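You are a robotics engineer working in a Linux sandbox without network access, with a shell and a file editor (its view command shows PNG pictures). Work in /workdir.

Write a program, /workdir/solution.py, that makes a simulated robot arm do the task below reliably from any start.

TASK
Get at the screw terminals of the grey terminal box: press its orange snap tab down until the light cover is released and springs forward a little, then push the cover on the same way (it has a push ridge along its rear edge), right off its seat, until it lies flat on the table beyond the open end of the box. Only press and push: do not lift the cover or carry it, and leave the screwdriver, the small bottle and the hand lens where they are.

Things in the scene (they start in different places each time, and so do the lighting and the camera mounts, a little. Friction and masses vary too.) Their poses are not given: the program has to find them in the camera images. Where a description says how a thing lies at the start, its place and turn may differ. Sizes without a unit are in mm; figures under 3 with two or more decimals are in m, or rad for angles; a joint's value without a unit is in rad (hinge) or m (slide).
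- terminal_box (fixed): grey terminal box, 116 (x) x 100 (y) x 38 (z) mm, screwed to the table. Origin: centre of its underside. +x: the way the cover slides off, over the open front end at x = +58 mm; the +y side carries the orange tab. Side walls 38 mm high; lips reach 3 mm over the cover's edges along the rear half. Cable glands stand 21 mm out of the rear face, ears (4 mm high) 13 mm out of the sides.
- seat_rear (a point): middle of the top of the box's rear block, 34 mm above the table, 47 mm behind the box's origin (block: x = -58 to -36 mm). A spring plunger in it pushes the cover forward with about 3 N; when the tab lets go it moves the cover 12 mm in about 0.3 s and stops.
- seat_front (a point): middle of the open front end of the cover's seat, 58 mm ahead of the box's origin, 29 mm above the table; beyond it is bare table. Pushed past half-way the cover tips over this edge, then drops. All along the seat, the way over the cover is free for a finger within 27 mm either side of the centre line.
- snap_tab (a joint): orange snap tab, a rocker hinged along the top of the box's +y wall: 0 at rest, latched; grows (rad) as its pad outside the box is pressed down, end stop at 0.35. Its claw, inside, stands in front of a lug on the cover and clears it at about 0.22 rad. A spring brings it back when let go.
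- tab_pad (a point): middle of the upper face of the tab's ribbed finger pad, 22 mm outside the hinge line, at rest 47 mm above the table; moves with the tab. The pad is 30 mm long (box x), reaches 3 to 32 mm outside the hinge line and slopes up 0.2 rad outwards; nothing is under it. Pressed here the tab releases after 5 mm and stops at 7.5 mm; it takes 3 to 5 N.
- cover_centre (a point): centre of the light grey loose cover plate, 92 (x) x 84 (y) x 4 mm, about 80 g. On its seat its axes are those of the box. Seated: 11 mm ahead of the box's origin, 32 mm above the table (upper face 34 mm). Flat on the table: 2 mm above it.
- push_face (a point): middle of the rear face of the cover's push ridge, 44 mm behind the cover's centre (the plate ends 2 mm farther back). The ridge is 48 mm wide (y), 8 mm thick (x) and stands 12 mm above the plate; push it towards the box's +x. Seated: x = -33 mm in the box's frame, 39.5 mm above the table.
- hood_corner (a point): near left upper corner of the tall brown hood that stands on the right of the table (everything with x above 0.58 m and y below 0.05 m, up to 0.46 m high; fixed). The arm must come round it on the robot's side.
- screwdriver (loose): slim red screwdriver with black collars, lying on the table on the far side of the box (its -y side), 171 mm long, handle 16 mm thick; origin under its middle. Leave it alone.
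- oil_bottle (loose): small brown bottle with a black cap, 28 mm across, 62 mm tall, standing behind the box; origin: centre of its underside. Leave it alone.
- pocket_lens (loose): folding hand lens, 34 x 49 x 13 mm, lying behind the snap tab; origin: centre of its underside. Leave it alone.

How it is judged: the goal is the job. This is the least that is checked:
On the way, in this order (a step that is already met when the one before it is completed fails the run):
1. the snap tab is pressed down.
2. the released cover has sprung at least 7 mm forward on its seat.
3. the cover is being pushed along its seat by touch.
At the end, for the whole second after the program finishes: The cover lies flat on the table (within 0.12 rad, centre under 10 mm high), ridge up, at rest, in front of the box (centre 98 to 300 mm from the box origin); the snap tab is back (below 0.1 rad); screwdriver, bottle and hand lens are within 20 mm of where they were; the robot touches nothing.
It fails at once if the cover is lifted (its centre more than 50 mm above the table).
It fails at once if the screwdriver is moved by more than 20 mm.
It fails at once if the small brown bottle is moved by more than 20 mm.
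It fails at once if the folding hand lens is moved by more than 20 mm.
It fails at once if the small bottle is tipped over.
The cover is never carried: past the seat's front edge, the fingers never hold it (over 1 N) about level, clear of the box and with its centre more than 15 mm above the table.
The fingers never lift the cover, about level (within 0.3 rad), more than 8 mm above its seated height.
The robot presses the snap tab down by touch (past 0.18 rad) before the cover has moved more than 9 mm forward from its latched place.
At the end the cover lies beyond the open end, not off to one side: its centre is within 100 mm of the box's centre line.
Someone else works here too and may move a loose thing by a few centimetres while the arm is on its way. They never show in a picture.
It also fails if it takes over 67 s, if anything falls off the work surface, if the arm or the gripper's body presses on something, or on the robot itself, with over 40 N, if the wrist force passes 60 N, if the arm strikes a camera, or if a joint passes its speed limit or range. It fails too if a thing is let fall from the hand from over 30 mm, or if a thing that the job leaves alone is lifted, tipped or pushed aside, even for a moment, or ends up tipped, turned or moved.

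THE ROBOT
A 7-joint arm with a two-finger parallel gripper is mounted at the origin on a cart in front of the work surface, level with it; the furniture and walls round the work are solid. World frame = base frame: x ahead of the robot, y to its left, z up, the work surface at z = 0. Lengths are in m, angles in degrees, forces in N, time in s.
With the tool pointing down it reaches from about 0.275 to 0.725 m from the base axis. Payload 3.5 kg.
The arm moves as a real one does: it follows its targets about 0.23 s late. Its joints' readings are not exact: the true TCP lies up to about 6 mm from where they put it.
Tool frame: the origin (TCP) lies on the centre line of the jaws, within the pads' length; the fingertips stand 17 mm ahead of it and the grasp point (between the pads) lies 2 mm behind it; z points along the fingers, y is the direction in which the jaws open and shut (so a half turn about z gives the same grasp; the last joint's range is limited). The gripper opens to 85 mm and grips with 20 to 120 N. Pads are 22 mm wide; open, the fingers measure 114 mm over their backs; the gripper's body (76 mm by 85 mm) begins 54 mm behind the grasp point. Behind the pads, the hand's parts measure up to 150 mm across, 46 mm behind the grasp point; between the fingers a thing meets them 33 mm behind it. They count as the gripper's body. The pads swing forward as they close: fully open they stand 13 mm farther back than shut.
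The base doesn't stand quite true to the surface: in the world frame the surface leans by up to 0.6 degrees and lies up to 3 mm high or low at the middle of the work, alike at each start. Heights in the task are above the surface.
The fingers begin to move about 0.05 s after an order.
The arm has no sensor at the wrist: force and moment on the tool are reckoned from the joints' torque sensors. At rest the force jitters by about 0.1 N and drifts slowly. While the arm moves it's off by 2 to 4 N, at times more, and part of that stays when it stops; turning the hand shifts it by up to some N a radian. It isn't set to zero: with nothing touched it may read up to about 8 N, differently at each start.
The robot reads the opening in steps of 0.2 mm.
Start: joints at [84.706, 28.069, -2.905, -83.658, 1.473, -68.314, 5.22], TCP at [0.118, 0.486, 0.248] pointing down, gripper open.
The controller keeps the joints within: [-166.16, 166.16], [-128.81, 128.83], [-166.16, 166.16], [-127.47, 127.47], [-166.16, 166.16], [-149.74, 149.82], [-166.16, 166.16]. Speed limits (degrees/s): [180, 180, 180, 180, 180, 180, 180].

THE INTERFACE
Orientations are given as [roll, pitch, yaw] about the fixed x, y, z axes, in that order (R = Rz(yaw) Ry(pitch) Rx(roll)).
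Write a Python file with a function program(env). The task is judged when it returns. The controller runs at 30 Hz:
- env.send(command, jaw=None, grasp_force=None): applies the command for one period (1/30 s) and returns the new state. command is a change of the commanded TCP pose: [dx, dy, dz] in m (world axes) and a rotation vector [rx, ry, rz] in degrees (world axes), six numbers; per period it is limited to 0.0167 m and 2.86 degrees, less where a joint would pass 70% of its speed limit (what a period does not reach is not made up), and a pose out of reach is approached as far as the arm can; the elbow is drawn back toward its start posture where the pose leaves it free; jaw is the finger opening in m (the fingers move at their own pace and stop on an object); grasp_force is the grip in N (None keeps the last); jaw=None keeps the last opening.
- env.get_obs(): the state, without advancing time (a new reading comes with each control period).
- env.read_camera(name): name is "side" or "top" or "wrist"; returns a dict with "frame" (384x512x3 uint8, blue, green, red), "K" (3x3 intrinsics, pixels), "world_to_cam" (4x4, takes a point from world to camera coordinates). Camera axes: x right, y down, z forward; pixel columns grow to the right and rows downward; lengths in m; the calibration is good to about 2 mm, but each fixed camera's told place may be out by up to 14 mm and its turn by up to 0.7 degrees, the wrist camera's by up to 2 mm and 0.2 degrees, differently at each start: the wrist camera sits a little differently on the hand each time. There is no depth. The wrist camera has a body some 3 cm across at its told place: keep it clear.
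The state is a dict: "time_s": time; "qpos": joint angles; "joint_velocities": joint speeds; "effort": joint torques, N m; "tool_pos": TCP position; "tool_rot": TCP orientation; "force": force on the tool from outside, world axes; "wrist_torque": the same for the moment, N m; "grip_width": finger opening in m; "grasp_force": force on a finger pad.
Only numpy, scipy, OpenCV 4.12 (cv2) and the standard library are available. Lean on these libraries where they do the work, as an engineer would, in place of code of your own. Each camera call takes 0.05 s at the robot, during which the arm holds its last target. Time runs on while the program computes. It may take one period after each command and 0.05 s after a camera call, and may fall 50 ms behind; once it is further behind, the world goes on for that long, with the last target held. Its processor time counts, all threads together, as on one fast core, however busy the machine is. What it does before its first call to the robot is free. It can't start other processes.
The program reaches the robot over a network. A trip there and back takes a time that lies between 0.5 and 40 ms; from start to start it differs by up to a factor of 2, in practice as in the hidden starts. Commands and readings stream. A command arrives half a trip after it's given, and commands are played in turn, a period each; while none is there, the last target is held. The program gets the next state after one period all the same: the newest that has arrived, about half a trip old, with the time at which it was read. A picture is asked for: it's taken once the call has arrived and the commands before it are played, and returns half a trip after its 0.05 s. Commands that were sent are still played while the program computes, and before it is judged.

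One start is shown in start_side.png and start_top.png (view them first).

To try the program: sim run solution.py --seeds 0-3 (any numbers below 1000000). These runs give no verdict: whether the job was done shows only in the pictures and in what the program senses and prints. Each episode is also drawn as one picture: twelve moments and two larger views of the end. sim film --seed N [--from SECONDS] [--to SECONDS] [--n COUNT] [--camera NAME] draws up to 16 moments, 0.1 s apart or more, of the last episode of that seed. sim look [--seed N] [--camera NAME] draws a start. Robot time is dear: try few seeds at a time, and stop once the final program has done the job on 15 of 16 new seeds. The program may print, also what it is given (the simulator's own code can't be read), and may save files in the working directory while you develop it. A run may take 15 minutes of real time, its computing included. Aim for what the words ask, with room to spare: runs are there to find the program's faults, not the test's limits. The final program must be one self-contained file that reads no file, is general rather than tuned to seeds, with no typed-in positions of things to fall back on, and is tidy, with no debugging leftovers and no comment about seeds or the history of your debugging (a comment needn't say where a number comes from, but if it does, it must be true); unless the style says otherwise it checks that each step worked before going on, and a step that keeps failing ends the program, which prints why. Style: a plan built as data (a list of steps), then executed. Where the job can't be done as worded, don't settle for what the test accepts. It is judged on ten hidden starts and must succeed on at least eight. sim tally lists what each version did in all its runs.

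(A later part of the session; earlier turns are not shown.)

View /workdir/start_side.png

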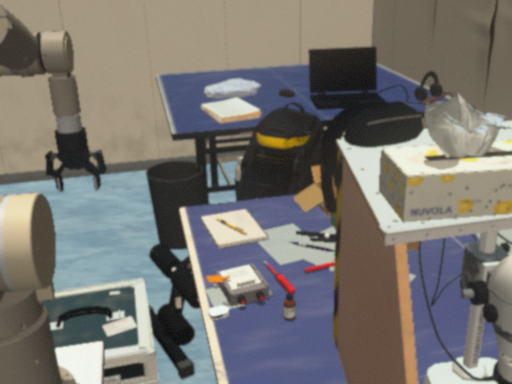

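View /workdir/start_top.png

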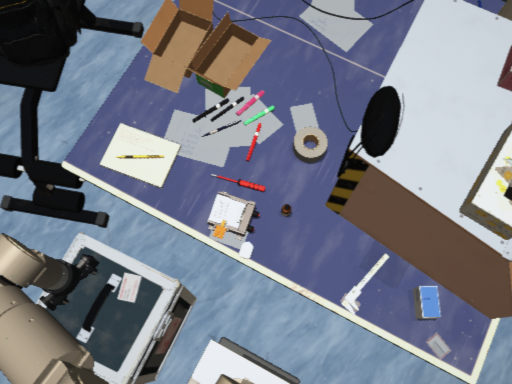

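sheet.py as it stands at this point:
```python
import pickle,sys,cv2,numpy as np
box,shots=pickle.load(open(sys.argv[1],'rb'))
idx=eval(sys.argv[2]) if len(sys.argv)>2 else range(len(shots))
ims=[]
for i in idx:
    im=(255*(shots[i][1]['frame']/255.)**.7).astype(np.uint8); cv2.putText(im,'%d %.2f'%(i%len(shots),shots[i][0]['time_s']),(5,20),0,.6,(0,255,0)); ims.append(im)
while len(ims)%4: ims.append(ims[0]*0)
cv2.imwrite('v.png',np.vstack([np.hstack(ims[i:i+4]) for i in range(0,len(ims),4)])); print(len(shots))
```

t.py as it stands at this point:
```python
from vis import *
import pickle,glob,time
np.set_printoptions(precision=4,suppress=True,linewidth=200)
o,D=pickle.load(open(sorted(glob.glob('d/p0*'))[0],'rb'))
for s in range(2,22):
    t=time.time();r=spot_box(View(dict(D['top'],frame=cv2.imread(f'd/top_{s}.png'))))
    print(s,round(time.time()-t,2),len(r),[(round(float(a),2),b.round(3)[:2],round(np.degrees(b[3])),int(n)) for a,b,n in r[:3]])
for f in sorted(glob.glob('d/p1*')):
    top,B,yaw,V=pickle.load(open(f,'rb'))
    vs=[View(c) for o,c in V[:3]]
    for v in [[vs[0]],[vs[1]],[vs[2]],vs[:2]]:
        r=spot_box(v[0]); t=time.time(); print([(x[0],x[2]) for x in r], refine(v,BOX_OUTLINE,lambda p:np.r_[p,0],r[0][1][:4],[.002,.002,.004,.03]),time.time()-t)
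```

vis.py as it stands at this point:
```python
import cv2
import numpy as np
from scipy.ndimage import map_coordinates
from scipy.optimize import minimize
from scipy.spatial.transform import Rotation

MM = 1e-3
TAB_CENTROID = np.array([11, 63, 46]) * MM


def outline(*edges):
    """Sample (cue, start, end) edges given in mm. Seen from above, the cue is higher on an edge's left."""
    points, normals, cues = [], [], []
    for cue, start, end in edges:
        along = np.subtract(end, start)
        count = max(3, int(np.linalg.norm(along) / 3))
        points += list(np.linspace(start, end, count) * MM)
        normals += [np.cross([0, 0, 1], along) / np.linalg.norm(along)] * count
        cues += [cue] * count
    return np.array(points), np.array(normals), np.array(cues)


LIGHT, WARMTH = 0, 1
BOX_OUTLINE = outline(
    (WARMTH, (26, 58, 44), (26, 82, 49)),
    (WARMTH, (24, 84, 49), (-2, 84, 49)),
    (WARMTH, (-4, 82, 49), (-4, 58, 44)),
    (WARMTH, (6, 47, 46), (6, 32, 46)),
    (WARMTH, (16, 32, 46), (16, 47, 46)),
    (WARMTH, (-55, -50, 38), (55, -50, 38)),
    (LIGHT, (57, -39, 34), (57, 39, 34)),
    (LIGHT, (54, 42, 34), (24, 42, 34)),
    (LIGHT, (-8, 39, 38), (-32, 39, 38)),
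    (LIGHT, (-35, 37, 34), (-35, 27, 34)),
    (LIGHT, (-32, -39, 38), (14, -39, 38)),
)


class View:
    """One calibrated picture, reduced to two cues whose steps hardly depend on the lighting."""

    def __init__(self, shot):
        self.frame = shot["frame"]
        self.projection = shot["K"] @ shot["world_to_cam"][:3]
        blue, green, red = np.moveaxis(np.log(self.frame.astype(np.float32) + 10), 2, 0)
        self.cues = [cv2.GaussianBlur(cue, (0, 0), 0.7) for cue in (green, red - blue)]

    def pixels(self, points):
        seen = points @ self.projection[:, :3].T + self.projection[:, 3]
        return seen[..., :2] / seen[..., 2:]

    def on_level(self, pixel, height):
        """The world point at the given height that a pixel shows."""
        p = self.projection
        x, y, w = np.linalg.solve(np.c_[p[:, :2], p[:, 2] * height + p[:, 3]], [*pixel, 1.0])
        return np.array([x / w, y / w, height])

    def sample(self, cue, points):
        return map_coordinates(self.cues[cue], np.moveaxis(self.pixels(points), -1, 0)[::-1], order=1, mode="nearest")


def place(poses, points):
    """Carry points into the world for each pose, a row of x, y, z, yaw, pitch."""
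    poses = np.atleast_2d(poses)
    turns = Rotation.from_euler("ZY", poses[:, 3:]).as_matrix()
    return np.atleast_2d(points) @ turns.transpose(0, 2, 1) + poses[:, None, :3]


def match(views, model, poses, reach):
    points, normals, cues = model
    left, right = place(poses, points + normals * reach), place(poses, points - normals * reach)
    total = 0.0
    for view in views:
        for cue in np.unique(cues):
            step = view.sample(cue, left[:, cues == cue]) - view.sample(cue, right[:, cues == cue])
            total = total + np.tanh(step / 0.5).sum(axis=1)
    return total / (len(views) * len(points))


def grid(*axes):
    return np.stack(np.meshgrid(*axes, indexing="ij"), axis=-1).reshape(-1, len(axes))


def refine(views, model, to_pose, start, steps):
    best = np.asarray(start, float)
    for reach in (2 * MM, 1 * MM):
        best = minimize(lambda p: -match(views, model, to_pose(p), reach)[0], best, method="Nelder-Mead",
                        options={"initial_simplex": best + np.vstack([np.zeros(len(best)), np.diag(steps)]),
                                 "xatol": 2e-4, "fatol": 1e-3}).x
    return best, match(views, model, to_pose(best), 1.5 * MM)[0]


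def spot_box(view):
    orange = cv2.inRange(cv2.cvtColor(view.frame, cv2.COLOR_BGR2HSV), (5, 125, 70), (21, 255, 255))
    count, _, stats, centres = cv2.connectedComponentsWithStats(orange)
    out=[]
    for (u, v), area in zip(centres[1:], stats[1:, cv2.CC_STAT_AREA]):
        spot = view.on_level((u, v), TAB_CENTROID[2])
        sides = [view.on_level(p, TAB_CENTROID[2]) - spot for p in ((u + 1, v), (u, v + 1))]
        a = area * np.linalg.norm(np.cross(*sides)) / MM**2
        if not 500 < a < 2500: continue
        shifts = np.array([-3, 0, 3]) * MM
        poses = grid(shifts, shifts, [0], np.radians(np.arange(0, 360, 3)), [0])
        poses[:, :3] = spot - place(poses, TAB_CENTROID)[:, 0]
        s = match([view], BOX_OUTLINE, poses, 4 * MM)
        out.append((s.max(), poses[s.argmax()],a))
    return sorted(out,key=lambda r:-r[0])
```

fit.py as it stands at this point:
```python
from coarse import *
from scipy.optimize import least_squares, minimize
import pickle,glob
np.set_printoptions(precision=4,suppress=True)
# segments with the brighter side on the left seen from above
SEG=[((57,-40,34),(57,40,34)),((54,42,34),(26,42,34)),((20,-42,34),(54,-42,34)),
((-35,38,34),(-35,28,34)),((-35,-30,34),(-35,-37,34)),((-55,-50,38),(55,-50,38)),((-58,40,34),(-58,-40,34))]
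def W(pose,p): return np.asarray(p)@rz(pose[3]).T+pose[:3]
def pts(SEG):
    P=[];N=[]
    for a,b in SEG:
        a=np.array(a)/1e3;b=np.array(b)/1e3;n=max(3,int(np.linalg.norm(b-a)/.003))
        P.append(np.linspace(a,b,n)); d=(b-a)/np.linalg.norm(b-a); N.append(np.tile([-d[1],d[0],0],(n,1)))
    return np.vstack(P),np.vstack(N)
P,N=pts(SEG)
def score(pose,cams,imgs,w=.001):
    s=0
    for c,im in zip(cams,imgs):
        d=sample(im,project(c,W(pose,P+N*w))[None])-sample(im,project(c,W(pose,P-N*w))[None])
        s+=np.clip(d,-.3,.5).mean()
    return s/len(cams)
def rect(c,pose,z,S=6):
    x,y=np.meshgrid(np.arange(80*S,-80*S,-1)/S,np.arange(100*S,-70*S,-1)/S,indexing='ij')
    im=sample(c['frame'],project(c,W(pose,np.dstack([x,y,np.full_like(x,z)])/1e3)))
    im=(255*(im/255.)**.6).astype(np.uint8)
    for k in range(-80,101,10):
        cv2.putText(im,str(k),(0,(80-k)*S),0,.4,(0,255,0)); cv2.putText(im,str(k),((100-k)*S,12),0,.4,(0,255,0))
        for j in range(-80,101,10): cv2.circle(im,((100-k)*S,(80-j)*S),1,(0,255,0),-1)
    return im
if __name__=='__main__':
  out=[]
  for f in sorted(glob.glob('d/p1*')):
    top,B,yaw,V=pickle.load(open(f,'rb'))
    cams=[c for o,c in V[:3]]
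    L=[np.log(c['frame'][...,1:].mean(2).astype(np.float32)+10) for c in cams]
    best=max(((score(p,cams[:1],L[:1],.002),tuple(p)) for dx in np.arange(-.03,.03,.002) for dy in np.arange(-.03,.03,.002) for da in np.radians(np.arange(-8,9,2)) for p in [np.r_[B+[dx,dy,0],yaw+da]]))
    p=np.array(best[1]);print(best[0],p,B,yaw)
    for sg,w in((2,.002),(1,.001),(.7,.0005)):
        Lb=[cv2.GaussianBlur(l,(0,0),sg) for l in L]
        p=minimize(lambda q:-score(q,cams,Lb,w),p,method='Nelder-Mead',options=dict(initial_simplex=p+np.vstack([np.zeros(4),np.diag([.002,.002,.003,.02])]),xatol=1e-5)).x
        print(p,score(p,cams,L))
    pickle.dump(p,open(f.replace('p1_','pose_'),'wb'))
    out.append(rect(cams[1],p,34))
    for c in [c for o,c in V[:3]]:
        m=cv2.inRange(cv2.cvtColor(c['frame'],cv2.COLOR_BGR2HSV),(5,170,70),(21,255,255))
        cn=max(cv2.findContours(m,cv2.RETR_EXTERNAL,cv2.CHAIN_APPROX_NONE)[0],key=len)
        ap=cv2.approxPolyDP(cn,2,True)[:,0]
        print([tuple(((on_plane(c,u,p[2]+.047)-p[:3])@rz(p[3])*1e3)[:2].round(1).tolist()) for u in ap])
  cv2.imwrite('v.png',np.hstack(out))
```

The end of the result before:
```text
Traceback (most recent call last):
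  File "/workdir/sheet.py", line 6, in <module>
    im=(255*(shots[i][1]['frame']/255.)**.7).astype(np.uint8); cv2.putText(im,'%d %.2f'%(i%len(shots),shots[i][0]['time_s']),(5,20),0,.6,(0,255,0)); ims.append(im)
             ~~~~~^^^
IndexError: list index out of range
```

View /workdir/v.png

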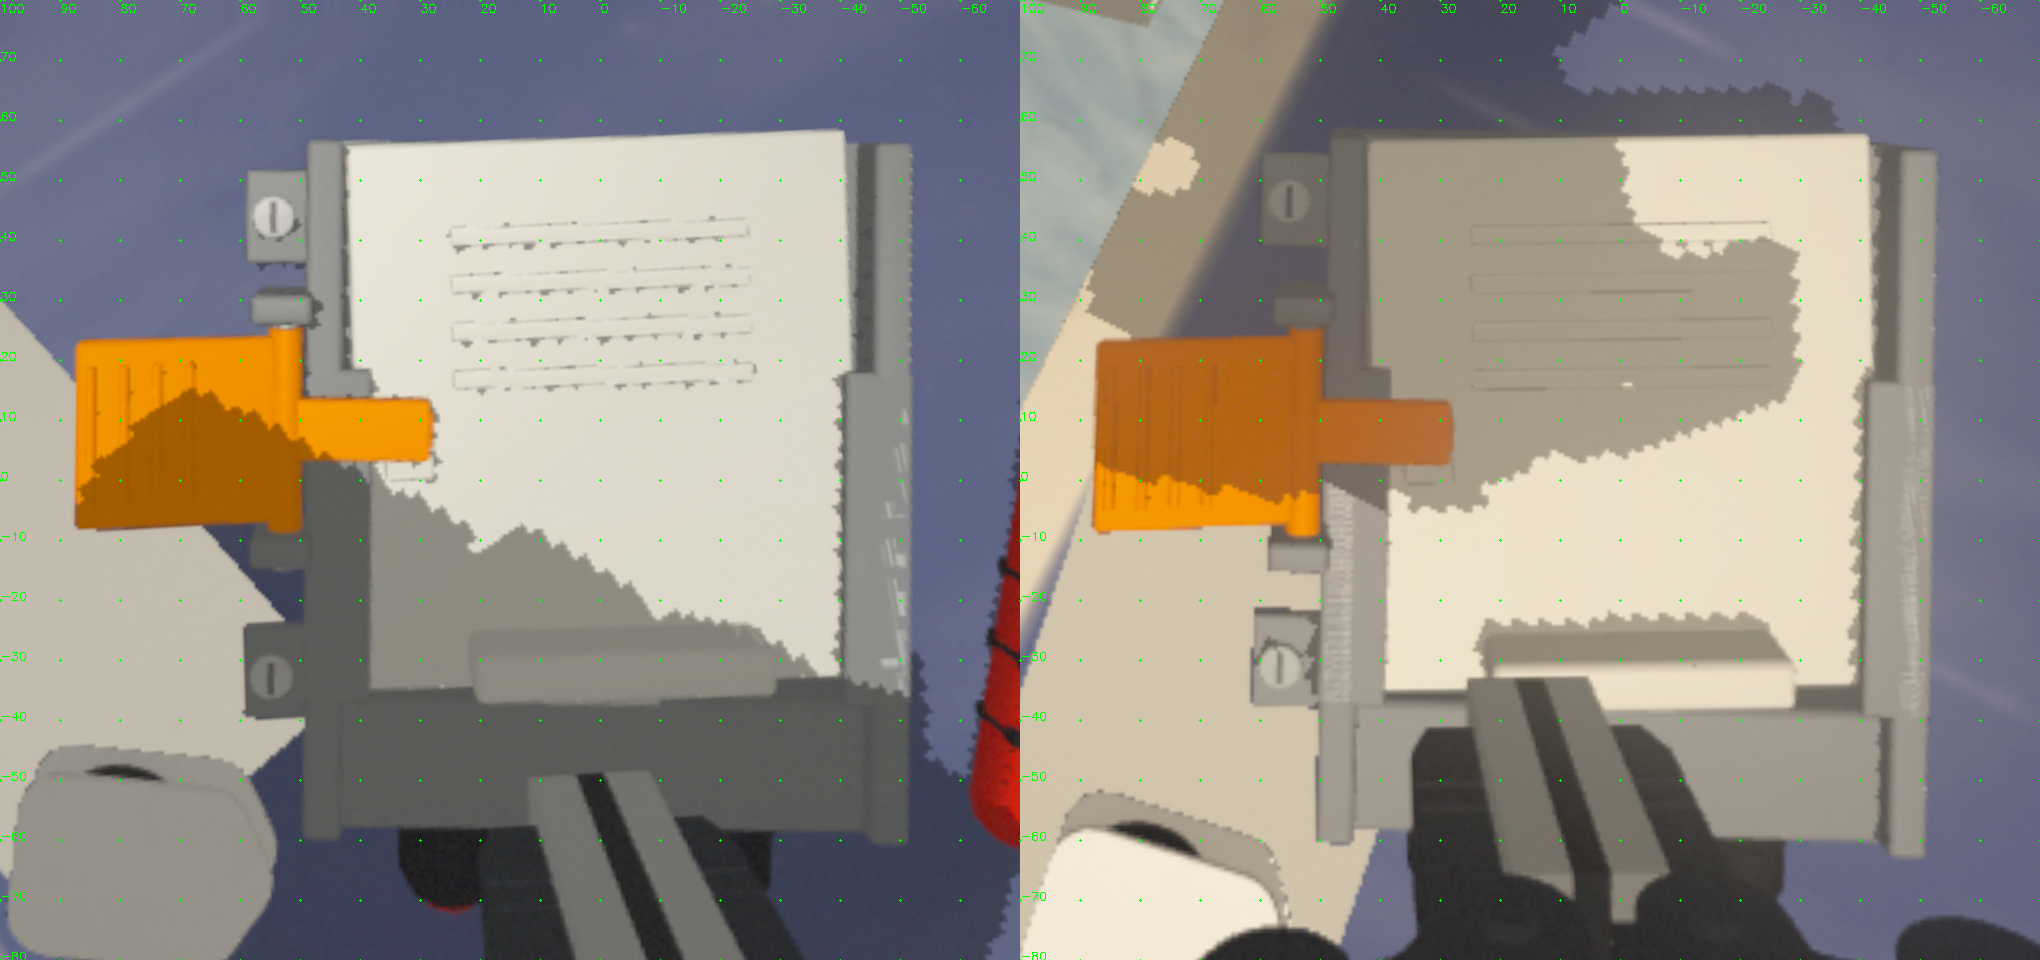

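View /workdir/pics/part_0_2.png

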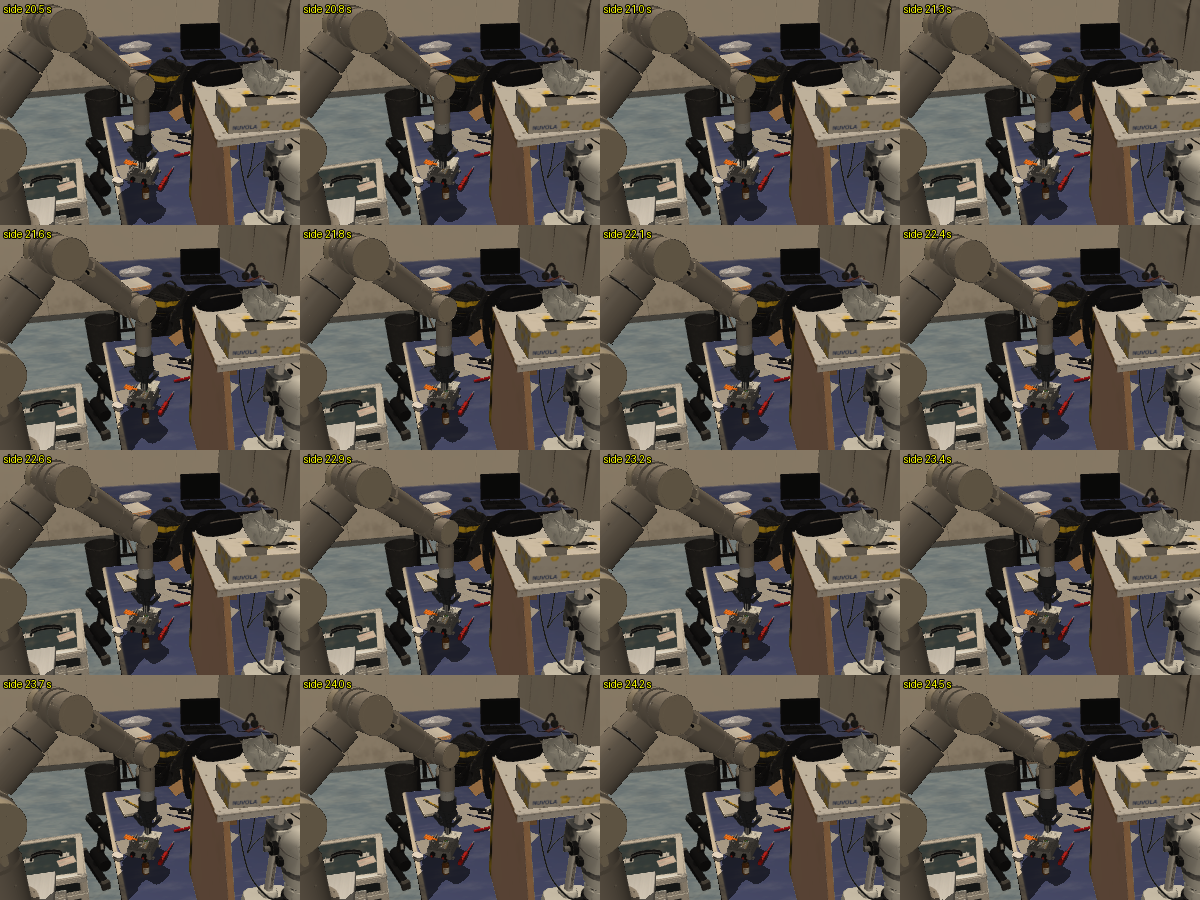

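```bash
cd /workdir; python3 sheet.py d/p2_107.pkl; sim film --seed 2 --from 20.8 --to 23.8 --n 16 --camera wrist
```

```text
6
picture: /workdir/pics/part_1_2.png
```

View /workdir/v.png

View /workdir/pics/part_1_2.png

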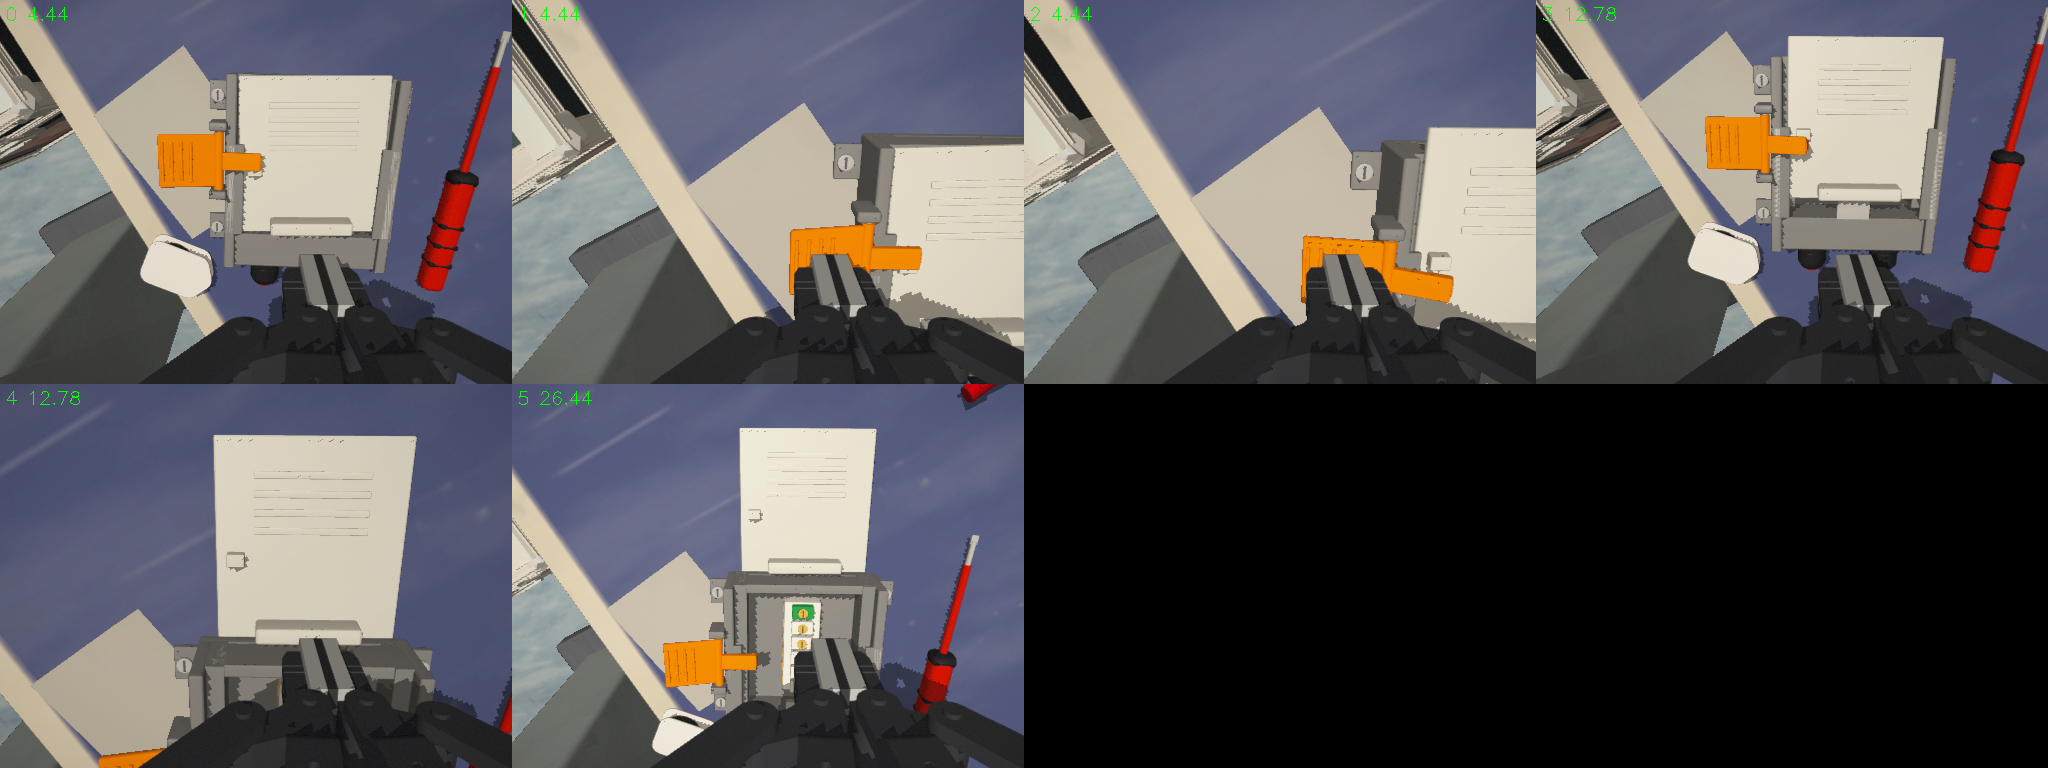

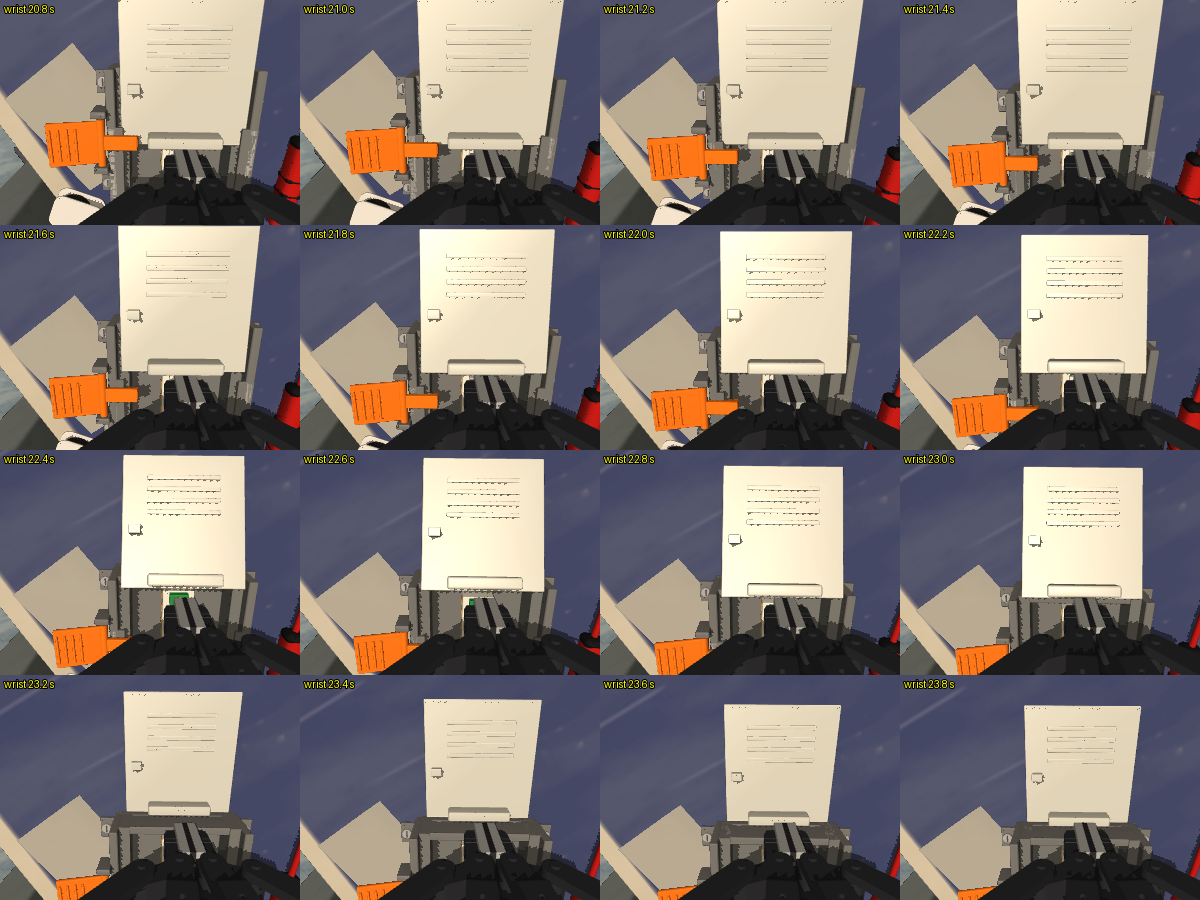

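```bash
cd /workdir; cat > solution.py <<'E'
"""Open the terminal box: press its snap tab, then push the cover off its seat onto the table.

The shut fingers serve as one stylus, pointing down with the tool's x along the box's x.
The box is found by matching its outline, first in the top picture and then in wrist pictures.
The job itself is the list PLAN at the end of this file; program() executes it.
"""
from typing import Callable, NamedTuple

import cv2
import numpy as np
from scipy.ndimage import map_coordinates
from scipy.optimize import minimize
from scipy.spatial.transform import Rotation

MM = 1e-3
RATE = 30  # control periods per second
TIP_AHEAD = 17 * MM  # of the TCP
TRIES = 3
LAST_TRY_TIME = 52.0  # s; a later try might not end in time

# Box geometry in the box's frame, mm.
SEAT_TOP = 34
SEAT_FRONT = 58
COVER_LENGTH = 92
RIDGE_TOP = 16  # above the cover's underside
TAB_HINGE = (11, 52.5, 42)
TAB_CENTROID = (11, 63, 46)

# Fingertip stations in the box's frame, mm.
HIGH_VIEW = (-35, 10, 175)
CLOSE_VIEW = (-25, 15, 125)
END_VIEW = (55, 10, 140)
OVER_PAD, AT_PAD, PAD_DOWN = (11, 73, 75), (11, 73, 52), (11, 73, 36)
OVER_BLOCK, AT_BLOCK, IN_BLOCK = (-46, 0, 75), (-46, 0, 40), (-46, 0, 28)
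PUSH_START, PUSH_END = (-46, 0, 37), (66, 0, 37)
OVER_RIDGE, ON_FLAT_RIDGE = (74, 0, 75), (74, 0, RIDGE_TOP + 2)
CLEAR_HEIGHT = 75

# Speeds, m/s, and rises in force that end a move, N.
TRAVEL_SPEED, NEAR_SPEED, PUSH_SPEED, FEEL_SPEED = 0.15, 0.04, 0.025, 0.003
TURN_SPEED = 30.0  # degrees/s
BUMP_FORCE, JAM_FORCE, TAB_FORCE, TOUCH_FORCE = 20.0, 12.0, 12.0, 5.0

# What the checks accept.
MIN_MATCH = 0.45
MIN_SPRING = 8  # mm
MAX_HEIGHT_GAP = 5  # mm between the seat as seen and as felt
MAX_TILT = 0.08  # rad, of the cover and of the tab


class StepFailed(Exception):
    """A step did not work; the message says why."""


def require(condition, complaint):
    if not condition:
        raise StepFailed(complaint)


# ---------------------------------------------------------------- vision

LIGHT, WARMTH = 0, 1


class Outline(NamedTuple):
    points: np.ndarray
    normals: np.ndarray
    cues: np.ndarray


def outline(*edges):
    """Sample (cue, start, end) edges given in mm. Seen from above, the cue is higher on an edge's left."""
    points, normals, cues = [], [], []
    for cue, start, end in edges:
        along = np.subtract(end, start)
        length = np.linalg.norm(along)
        count = max(3, int(length / 3))
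        points += list(np.linspace(start, end, count) * MM)
        normals += [np.cross([0, 0, 1], along) / length] * count
        cues += [cue] * count
    return Outline(np.array(points), np.array(normals), np.array(cues))


TAB_EDGES = (
    (WARMTH, (26, 58, 44), (26, 82, 49)),
    (WARMTH, (24, 84, 49), (-2, 84, 49)),
    (WARMTH, (-4, 82, 49), (-4, 58, 44)),
    (WARMTH, (6, 47, 46), (6, 32, 46)),
    (WARMTH, (16, 32, 46), (16, 47, 46)),
)
TAB = outline(*TAB_EDGES)
SEATED_FRONT_EDGE = outline((LIGHT, (57, 0, 34), (57, 39, 34)))
SEATED_ENDS = outline(
    (LIGHT, (57, -39, 34), (57, 39, 34)),
    (LIGHT, (-35, 37, 34), (-35, 27, 34)),
    (LIGHT, (-35, -30, 34), (-35, -37, 34)),
)
SHUT_BOX = outline(
    *TAB_EDGES,
    (WARMTH, (-55, -50, 38), (55, -50, 38)),
    (LIGHT, (57, -39, 34), (57, 39, 34)),
    (LIGHT, (54, 42, 34), (24, 42, 34)),
    (LIGHT, (-8, 39, 38), (-32, 39, 38)),
    (LIGHT, (-35, 37, 34), (-35, 27, 34)),
    (LIGHT, (-32, -39, 38), (14, -39, 38)),
)
# The loose cover's origin is the middle of its lower front edge, on which it stands when it leans.
LOOSE_COVER = outline(
    (LIGHT, (0, -40, 4), (0, 40, 4)),
    (LIGHT, (-2, 42, 4), (-90, 42, 4)),
    (LIGHT, (-90, -42, 4), (-2, -42, 4)),
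    (LIGHT, (-92, 40, 4), (-92, 28, 4)),
    (LIGHT, (-92, -28, 4), (-92, -40, 4)),
)


class View:
    """A calibrated picture, reduced to two log cues whose steps depend little on the lighting."""

    def __init__(self, shot):
        self.frame = shot["frame"]
        self.projection = shot["K"] @ shot["world_to_cam"][:3]
        blue, green, red = np.moveaxis(np.log(self.frame.astype(np.float32) + 10), 2, 0)
        self.cues = [cv2.GaussianBlur(cue, (0, 0), 0.7) for cue in (green, red - blue)]

    def on_level(self, pixel, height):
        """The world point at the given height that a pixel shows."""
        p = self.projection
        x, y, w = np.linalg.solve(np.c_[p[:, :2], p[:, 2] * height + p[:, 3]], [*pixel, 1.0])
        return np.array([x / w, y / w, height])

    def sample(self, cue, points):
        u, v, w = np.moveaxis(points @ self.projection[:, :3].T + self.projection[:, 3], -1, 0)
        return map_coordinates(self.cues[cue], [v / w, u / w], order=1, mode="nearest")

    def match(self, model, poses, reach):
        """How well the picture shows the outline at each pose: about 0 by chance, 1 at best."""
        left = place(poses, model.points + model.normals * reach)
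        right = place(poses, model.points - model.normals * reach)
        total = 0.0
        for cue in np.unique(model.cues):
            own = model.cues == cue
            step = self.sample(cue, left[:, own]) - self.sample(cue, right[:, own])
            total = total + np.tanh(2 * step).sum(axis=1)
        return total / len(model.points)

    def fit(self, model, guesses, free):
        """Take the best of the guessed poses and refine its `free` entries; gives pose and match."""
        start = guesses[self.match(model, guesses, 3 * MM).argmax()]
        axes = np.diag([2 * MM, 2 * MM, 4 * MM, 0.03, 0.05])[free]
        change = np.zeros(len(free))
        for reach in (2 * MM, 1 * MM):
            simplex = change + np.vstack([np.zeros(len(free)), np.eye(len(free))])
            change = minimize(lambda c: -self.match(model, start + c @ axes, reach)[0], change,
                              method="Nelder-Mead",
                              options={"initial_simplex": simplex, "xatol": 0.03, "fatol": 1e-3}).x
        pose = start + change @ axes
        return pose, self.match(model, pose, 1.5 * MM)[0]

    def tab_candidates(self):
        """World positions of the orange patches that are about as large as the tab."""
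        hsv = cv2.cvtColor(self.frame, cv2.COLOR_BGR2HSV)
        height = TAB_CENTROID[2] * MM
        for saturation in (115, 150):
            orange = cv2.inRange(hsv, (5, saturation, 70), (22, 255, 255))
            _, _, stats, centres = cv2.connectedComponentsWithStats(orange)
            for centre, pixels in zip(centres[1:], stats[1:, cv2.CC_STAT_AREA]):
                spot = self.on_level(centre, height)
                sides = [self.on_level(centre + step, height) - spot for step in np.eye(2)]
                if 500 < pixels * np.linalg.norm(np.cross(*sides)) / MM**2 < 2500:
                    yield spot


def place(poses, points):
    """Carry points into the world for each pose, a row of x, y, z, yaw and pitch."""
    poses = np.atleast_2d(poses)
    turns = Rotation.from_euler("ZY", poses[:, 3:]).as_matrix()
    return np.atleast_2d(points) @ turns.transpose(0, 2, 1) + poses[:, None, :3]


def pose_grid(x=0, y=0, yaw=0, pitch=0):
    """All poses on the table that combine the given values (mm and degrees)."""
    axes = np.meshgrid(np.multiply(x, MM), np.multiply(y, MM), 0, np.radians(yaw), np.radians(pitch))
    return np.stack(axes, axis=-1).reshape(-1, 5)


# ---------------------------------------------------------------- motion

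class Arm:
    """Moves the shut fingertips and keeps account of the commanded pose."""

    def __init__(self, env):
        self.env = env
        self.state = env.get_obs()
        self.target = self.tip
        self.turn = Rotation.from_euler("xyz", self.state["tool_rot"], degrees=True)

    @property
    def tip(self):
        return self.state["tool_pos"] - [0, 0, TIP_AHEAD]

    def send(self, shift=(0, 0, 0), twist=(0, 0, 0)):
        self.state = self.env.send(np.r_[shift, twist], jaw=0.0)
        self.target = self.target + shift
        self.turn = Rotation.from_rotvec(twist, degrees=True) * self.turn

    def hold(self, seconds):
        """Keep the target; gives the mean force over the last periods."""
        forces = []
        for _ in range(round(seconds * RATE)):
            self.send()
            forces.append(self.state["force"])
        return np.mean(forces[-4:], axis=0)

    def settle(self):
        """Come to rest in free space and take the pose reached as the commanded one."""
        self.hold(0.8)
        self.target = self.tip

    def back_off(self, direction):
        """Take back the lead that the target has over the arm, and 2 mm more."""
        lead = max((self.target - self.tip) @ direction, 0.0) + 2 * MM
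        periods = int(np.ceil(lead / (5 * MM)))
        for _ in range(periods):
            self.send(-direction * lead / periods)

    def move(self, goal, yaw, speed, guarded=True):
        """Move smoothly along a line that is expected to be free."""
        shift = goal - self.target
        distance = np.linalg.norm(shift)
        twist = (Rotation.from_euler("xyz", [np.pi, 0, yaw]) * self.turn.inv()).as_rotvec(degrees=True)
        seconds = max(distance / speed, np.linalg.norm(twist) / TURN_SPEED) + 0.3
        progress = (1 - np.cos(np.linspace(0, np.pi, round(seconds * RATE) + 1))) / 2
        force = self.state["force"]
        for share in np.diff(progress):
            self.send(shift * share, twist * share)
            if guarded and (force - self.state["force"]) @ shift > BUMP_FORCE * distance:
                self.back_off(shift / distance)
                raise StepFailed("the hand met something on its way")

    def advance(self, goal, speed, max_force):
        """Move steadily to the goal. If resisted by max_force, back off and give the place of contact."""
        force = self.hold(0.6)
        shift = goal - self.target
        direction = shift / np.linalg.norm(shift)
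        periods = int(np.ceil(np.linalg.norm(shift) / speed * RATE))
        for period in range(periods + RATE // 3):
            self.send(shift / periods * (period < periods))
            if (force - self.state["force"]) @ direction > max_force:
                contact = self.tip
                self.back_off(direction)
                return contact
        return None


# ---------------------------------------------------------------- the job

class Job:
    """The actions and checks that the plan is made of, and what they have found out so far."""

    def __init__(self, env):
        self.env = env
        self.arm = Arm(env)
        self.box = None  # pose as the cameras see it
        self.box_match = 0.0
        self.height_gap = 0.0  # of the seat as felt over the seat as seen, mm

    def world(self, station):
        return place(self.box, np.add(station, (0, 0, self.height_gap)) * MM)[0, 0]

    def in_box(self, point):
        """A world point in the box's frame, mm."""
        return Rotation.from_euler("z", -self.box[3]).apply(point - self.box[:3]) / MM

    def around_box(self, poses):
        """World poses for poses given in the box's frame."""
        return np.c_[place(self.box, poses[:, :3])[0], poses[:, 3:] + self.box[3:]]

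    def wrist_view(self):
        return View(self.env.read_camera("wrist"))

    def cover_spring(self, view, model):
        """How far the cover has moved forward on its seat, mm."""
        slides = np.arange(-3, 25, 0.5)
        scores = view.match(model, self.around_box(pose_grid(x=slides)), 1.5 * MM)
        return slides[scores.argmax()]

    def loose_cover(self, view):
        """Centre (box frame, mm) and tilt of the cover once its front edge is on the table."""
        guesses = pose_grid(x=np.arange(105, 180, 4), y=np.arange(-24, 25, 4),
                            yaw=np.arange(-18, 19, 4.5), pitch=(0, 12, 24, 36))
        pose, score = view.fit(LOOSE_COVER, self.around_box(guesses), free=[0, 1, 3, 4])
        require(score > MIN_MATCH, f"no cover is seen in front of the box (match {score:.2f})")
        return self.in_box(place(pose, np.array([-COVER_LENGTH / 2, 0, 2]) * MM)[0, 0]), pose[4]

    def tab_angle(self, view):
        hinge = np.multiply(TAB_HINGE, MM)
        angles = np.arange(-0.06, 0.36, 0.02)
        rocked = [TAB._replace(points=Rotation.from_euler("x", -angle).apply(TAB.points - hinge) + hinge)
                  for angle in angles]
        return angles[np.argmax([view.match(model, self.box, 1 * MM)[0] for model in rocked])]

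    # Actions

    def go(self, station, speed=TRAVEL_SPEED):
        self.arm.move(self.world(station), self.box[3], speed)

    def rise(self):
        """Lift the fingers straight up until they are clear of the box."""
        if self.box is not None:
            lift = CLEAR_HEIGHT - self.in_box(self.arm.target)[2]
            if lift > 1:
                self.arm.move(self.arm.target + [0, 0, lift * MM], self.box[3], 2 * NEAR_SPEED, guarded=False)

    def view_from(self, station):
        self.go(station)
        self.arm.settle()

    def spot_box(self):
        view = View(self.env.read_camera("top"))
        turns = pose_grid(yaw=np.arange(0, 360, 3))
        offsets = pose_grid(x=(-3, 0, 3), y=(-3, 0, 3))
        turns[:, :3] = -place(turns, np.multiply(TAB_CENTROID, MM))[:, 0]
        self.box_match = 0.0
        for spot in view.tab_candidates():
            poses = (turns[:, None] + offsets).reshape(-1, 5) + [*spot, 0, 0]
            scores = view.match(SHUT_BOX, poses, 4 * MM)
            if scores.max() > max(self.box_match, MIN_MATCH):
                self.box, self.box_match = poses[scores.argmax()], scores.max()

    def locate_box(self, doubt):
        """Refine the box's pose, searching `doubt` mm to either side of the present one."""
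        shifts = np.arange(-doubt, doubt + 1, 3)
        guesses = self.around_box(pose_grid(x=shifts, y=shifts, yaw=np.arange(-9, 10, 3)))
        pose, self.box_match = self.wrist_view().fit(SHUT_BOX, guesses, free=[0, 1, 2, 3])
        if self.box_match > MIN_MATCH:
            self.box = pose

    def press_tab(self, lowest):
        """Creep down on the pad until the cover is seen to spring or the tab stops, then dwell."""
        arm = self.arm
        force = arm.hold(0.6)
        while arm.target[2] > self.world(lowest)[2]:
            for _ in range(4):
                arm.send((0, 0, -1.5 * FEEL_SPEED / RATE))
            if arm.state["force"][2] - force[2] > TAB_FORCE:
                arm.send((0, 0, (arm.tip - arm.target)[2] / 2))
                break
            if self.cover_spring(self.wrist_view(), SEATED_FRONT_EDGE) >= MIN_SPRING and \
                    self.in_box(arm.tip)[2] < TAB_HINGE[2] + 3:
                break
        arm.hold(0.6)

    def feel_seat(self, lowest):
        contact = self.arm.advance(self.world(lowest), FEEL_SPEED, TOUCH_FORCE)
        require(contact is not None, "the fingers did not meet the rear block")
        gap = self.in_box(contact)[2] - SEAT_TOP
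        require(abs(gap) < MAX_HEIGHT_GAP, f"the rear block was felt {gap:+.1f} mm from where it was seen")
        self.height_gap = gap

    def push(self, station):
        require(self.arm.advance(self.world(station), PUSH_SPEED, JAM_FORCE) is None, "the cover is jammed")

    def lay_flat(self):
        """If the cover still leans on the box's front, press its ridge down."""
        if self.loose_cover(self.wrist_view())[1] > MAX_TILT:
            self.go(OVER_RIDGE)
            self.arm.advance(self.world(ON_FLAT_RIDGE), 3 * FEEL_SPEED, TOUCH_FORCE)
            self.rise()
            self.view_from(END_VIEW)

    # Checks: each gives a line for the log or raises StepFailed.

    def box_found(self):
        require(self.box_match > MIN_MATCH, "the box's outline is not in the picture")
        x, y, z = self.box[:3] / MM
        return f"at {x:.0f}, {y:.0f}, {z:.0f} mm, yaw {np.degrees(self.box[3]):.0f}, match {self.box_match:.2f}"

    def cover_released(self):
        spring = self.cover_spring(self.wrist_view(), SEATED_ENDS)
        require(spring >= MIN_SPRING, f"the cover has sprung only {spring:.1f} mm")
        return f"the cover has sprung {spring:.1f} mm"

    def at_push_height(self):
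        self.arm.hold(0.5)
        clearance = self.in_box(self.arm.tip)[2] - self.height_gap - SEAT_TOP
        require(1 < clearance < 6, f"the fingertips stand {clearance:.1f} mm over the seat")
        return f"felt {self.height_gap:+.1f} mm from where it was seen"

    def cover_off_seat(self):
        centre, tilt = self.loose_cover(self.wrist_view())
        rear = centre[0] - COVER_LENGTH / 2 * np.cos(tilt)
        require(rear > SEAT_FRONT - 4, f"the cover's rear edge is {SEAT_FRONT - rear:.0f} mm short of the open end")
        return f"its rear edge is {rear:.0f} mm from the box's origin"

    def box_open(self):
        view = self.wrist_view()
        centre, tilt = self.loose_cover(view)
        tab = self.tab_angle(view)
        require(abs(tilt) <= MAX_TILT, f"the cover leans by {tilt:.2f} rad")
        require(tab <= MAX_TILT, f"the tab stays down at {tab:.2f} rad")
        return f"centre at {centre[0]:.0f}, {centre[1]:.0f} mm, tilt {tilt:.2f} rad; tab at {tab:.2f} rad"


class Step(NamedTuple):
    name: str
    actions: list  # of (Job method, *arguments)
    check: Callable


PLAN = [
    Step("spot the box", [(Job.spot_box,)], Job.box_found),
    Step("locate the box from high up", [(Job.view_from, HIGH_VIEW), (Job.locate_box, 42)], Job.box_found),
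    Step("locate the box from close by", [(Job.view_from, CLOSE_VIEW), (Job.locate_box, 6)], Job.box_found),
    Step("press the snap tab",
         [(Job.go, OVER_PAD), (Job.go, AT_PAD, NEAR_SPEED), (Job.press_tab, PAD_DOWN),
          (Job.go, OVER_PAD, NEAR_SPEED), (Job.view_from, CLOSE_VIEW)],
         Job.cover_released),
    Step("feel the seat's height",
         [(Job.go, OVER_BLOCK), (Job.go, AT_BLOCK, NEAR_SPEED), (Job.feel_seat, IN_BLOCK),
          (Job.go, PUSH_START, NEAR_SPEED)],
         Job.at_push_height),
    Step("push the cover off its seat",
         [(Job.go, PUSH_START, NEAR_SPEED), (Job.push, PUSH_END), (Job.rise,), (Job.view_from, END_VIEW)],
         Job.cover_off_seat),
    Step("leave the cover flat on the table", [(Job.lay_flat,)], Job.box_open),
]


def execute(job, step):
    """Run one step, trying again if it fails; tells whether it worked."""
    for attempt in range(1, TRIES + 1):
        try:
            for action, *arguments in step.actions:
                action(job, *arguments)
            print(f"{step.name}: {step.check(job)}")
            return True
        except StepFailed as failure:
            print(f"{step.name}: try {attempt} failed, {failure}")
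            job.rise()
            if job.arm.hold(0.3) is not None and job.arm.state["time_s"] > LAST_TRY_TIME:
                print("no time is left for another try")
                break
    return False


def program(env):
    job = Job(env)
    for step in PLAN:
        if not execute(job, step):
            print(f"Stopped: could not {step.name}.")
            return
    print("Done: the cover lies flat in front of the open box.")
E
python3 - <<'E'
import re
s=open('solution.py').read()
s=s.replace('''            if job.arm.hold(0.3) is not None and job.arm.state["time_s"] > LAST_TRY_TIME:
''','''            job.arm.hold(0.3)
            if job.arm.state["time_s"] > LAST_TRY_TIME:
''')
# a repeated push must come down from above the rear block, not slant across the cover
s=s.replace('''    def push(self, station):
        require(self.arm.advance(self.world(station), PUSH_SPEED, JAM_FORCE) is None, "the cover is jammed")
''','''    def push(self, start, end):
        if np.linalg.norm(self.arm.target - self.world(start)) > 2 * MM:
            self.go((*start[:2], CLEAR_HEIGHT))
            self.go(start, NEAR_SPEED)
        require(self.arm.advance(self.world(end), PUSH_SPEED, JAM_FORCE) is None, "the cover is jammed")
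''')
s=s.replace("[(Job.go, PUSH_START, NEAR_SPEED), (Job.push, PUSH_END), (Job.rise,)","[(Job.push, PUSH_START, PUSH_END), (Job.rise,)")
open('solution.py','w').write(s)
E
cat > rec.txt <<'E'

import pickle,time as _t
_program=program
class _Rec:
    def __init__(s,e): s.e=e; s.shots=[]; s.log=[]
    def get_obs(s): return s.e.get_obs()
    def send(s,c,**k):
        o=s.e.send(c,**k); s.log.append((c,o)); return o
    def read_camera(s,n):
        c=s.e.read_camera(n); s.shots.append((s.e.get_obs(),c)); return c
_J=Job.__init__; _jobs=[]
def _init(self,env): _J(self,env); _jobs.append(self)
Job.__init__=_init
def program(env):
    r=_Rec(env)
    try: _program(r)
    finally:
        b=_jobs[-1].box; n='/workdir/d/r_%d_%d.pkl'%(b[0]*1000,b[1]*1000)
        pickle.dump((b,r.shots),open(n,'wb')); pickle.dump(r.log,open(n.replace('r_','l_'),'wb')); print(n)
E
cat > t.py <<'E'
from solution import *
import pickle
box,shots=pickle.load(open('d/p2_107.pkl','rb'))
j=Job.__new__(Job); j.box=box
for i in (1,2): print(j.cover_spring(View(shots[i][1]),SEATED_FRONT_EDGE), j.tab_angle(View(shots[i][1])))
for i in (0,3): print(j.cover_spring(View(shots[i][1]),SEATED_ENDS), j.tab_angle(View(shots[i][1])))
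import time
for i in (4,5,3,0):
    t=time.time()
    try: print(j.loose_cover(View(shots[i][1])), j.tab_angle(View(shots[i][1])),time.time()-t)
    except StepFailed as e: print(e)
E
python3 t.py
```

```text
-0.5 0.08000000000000002
10.0 0.3400000000000001
0.0 -0.01999999999999999
10.0 0.12000000000000005
(array([102.28842495,  -1.48294751,   1.34549571]), np.float64(-0.014224435315659907)) 0.10000000000000003 0.29800963401794434
(array([102.88121382,  -1.70010868,   1.19449417]), np.float64(-0.017505228797412935)) -0.039999999999999994 0.19535374641418457
no cover is seen in front of the box (match 0.31)
no cover is seen in front of the box (match 0.28)
```

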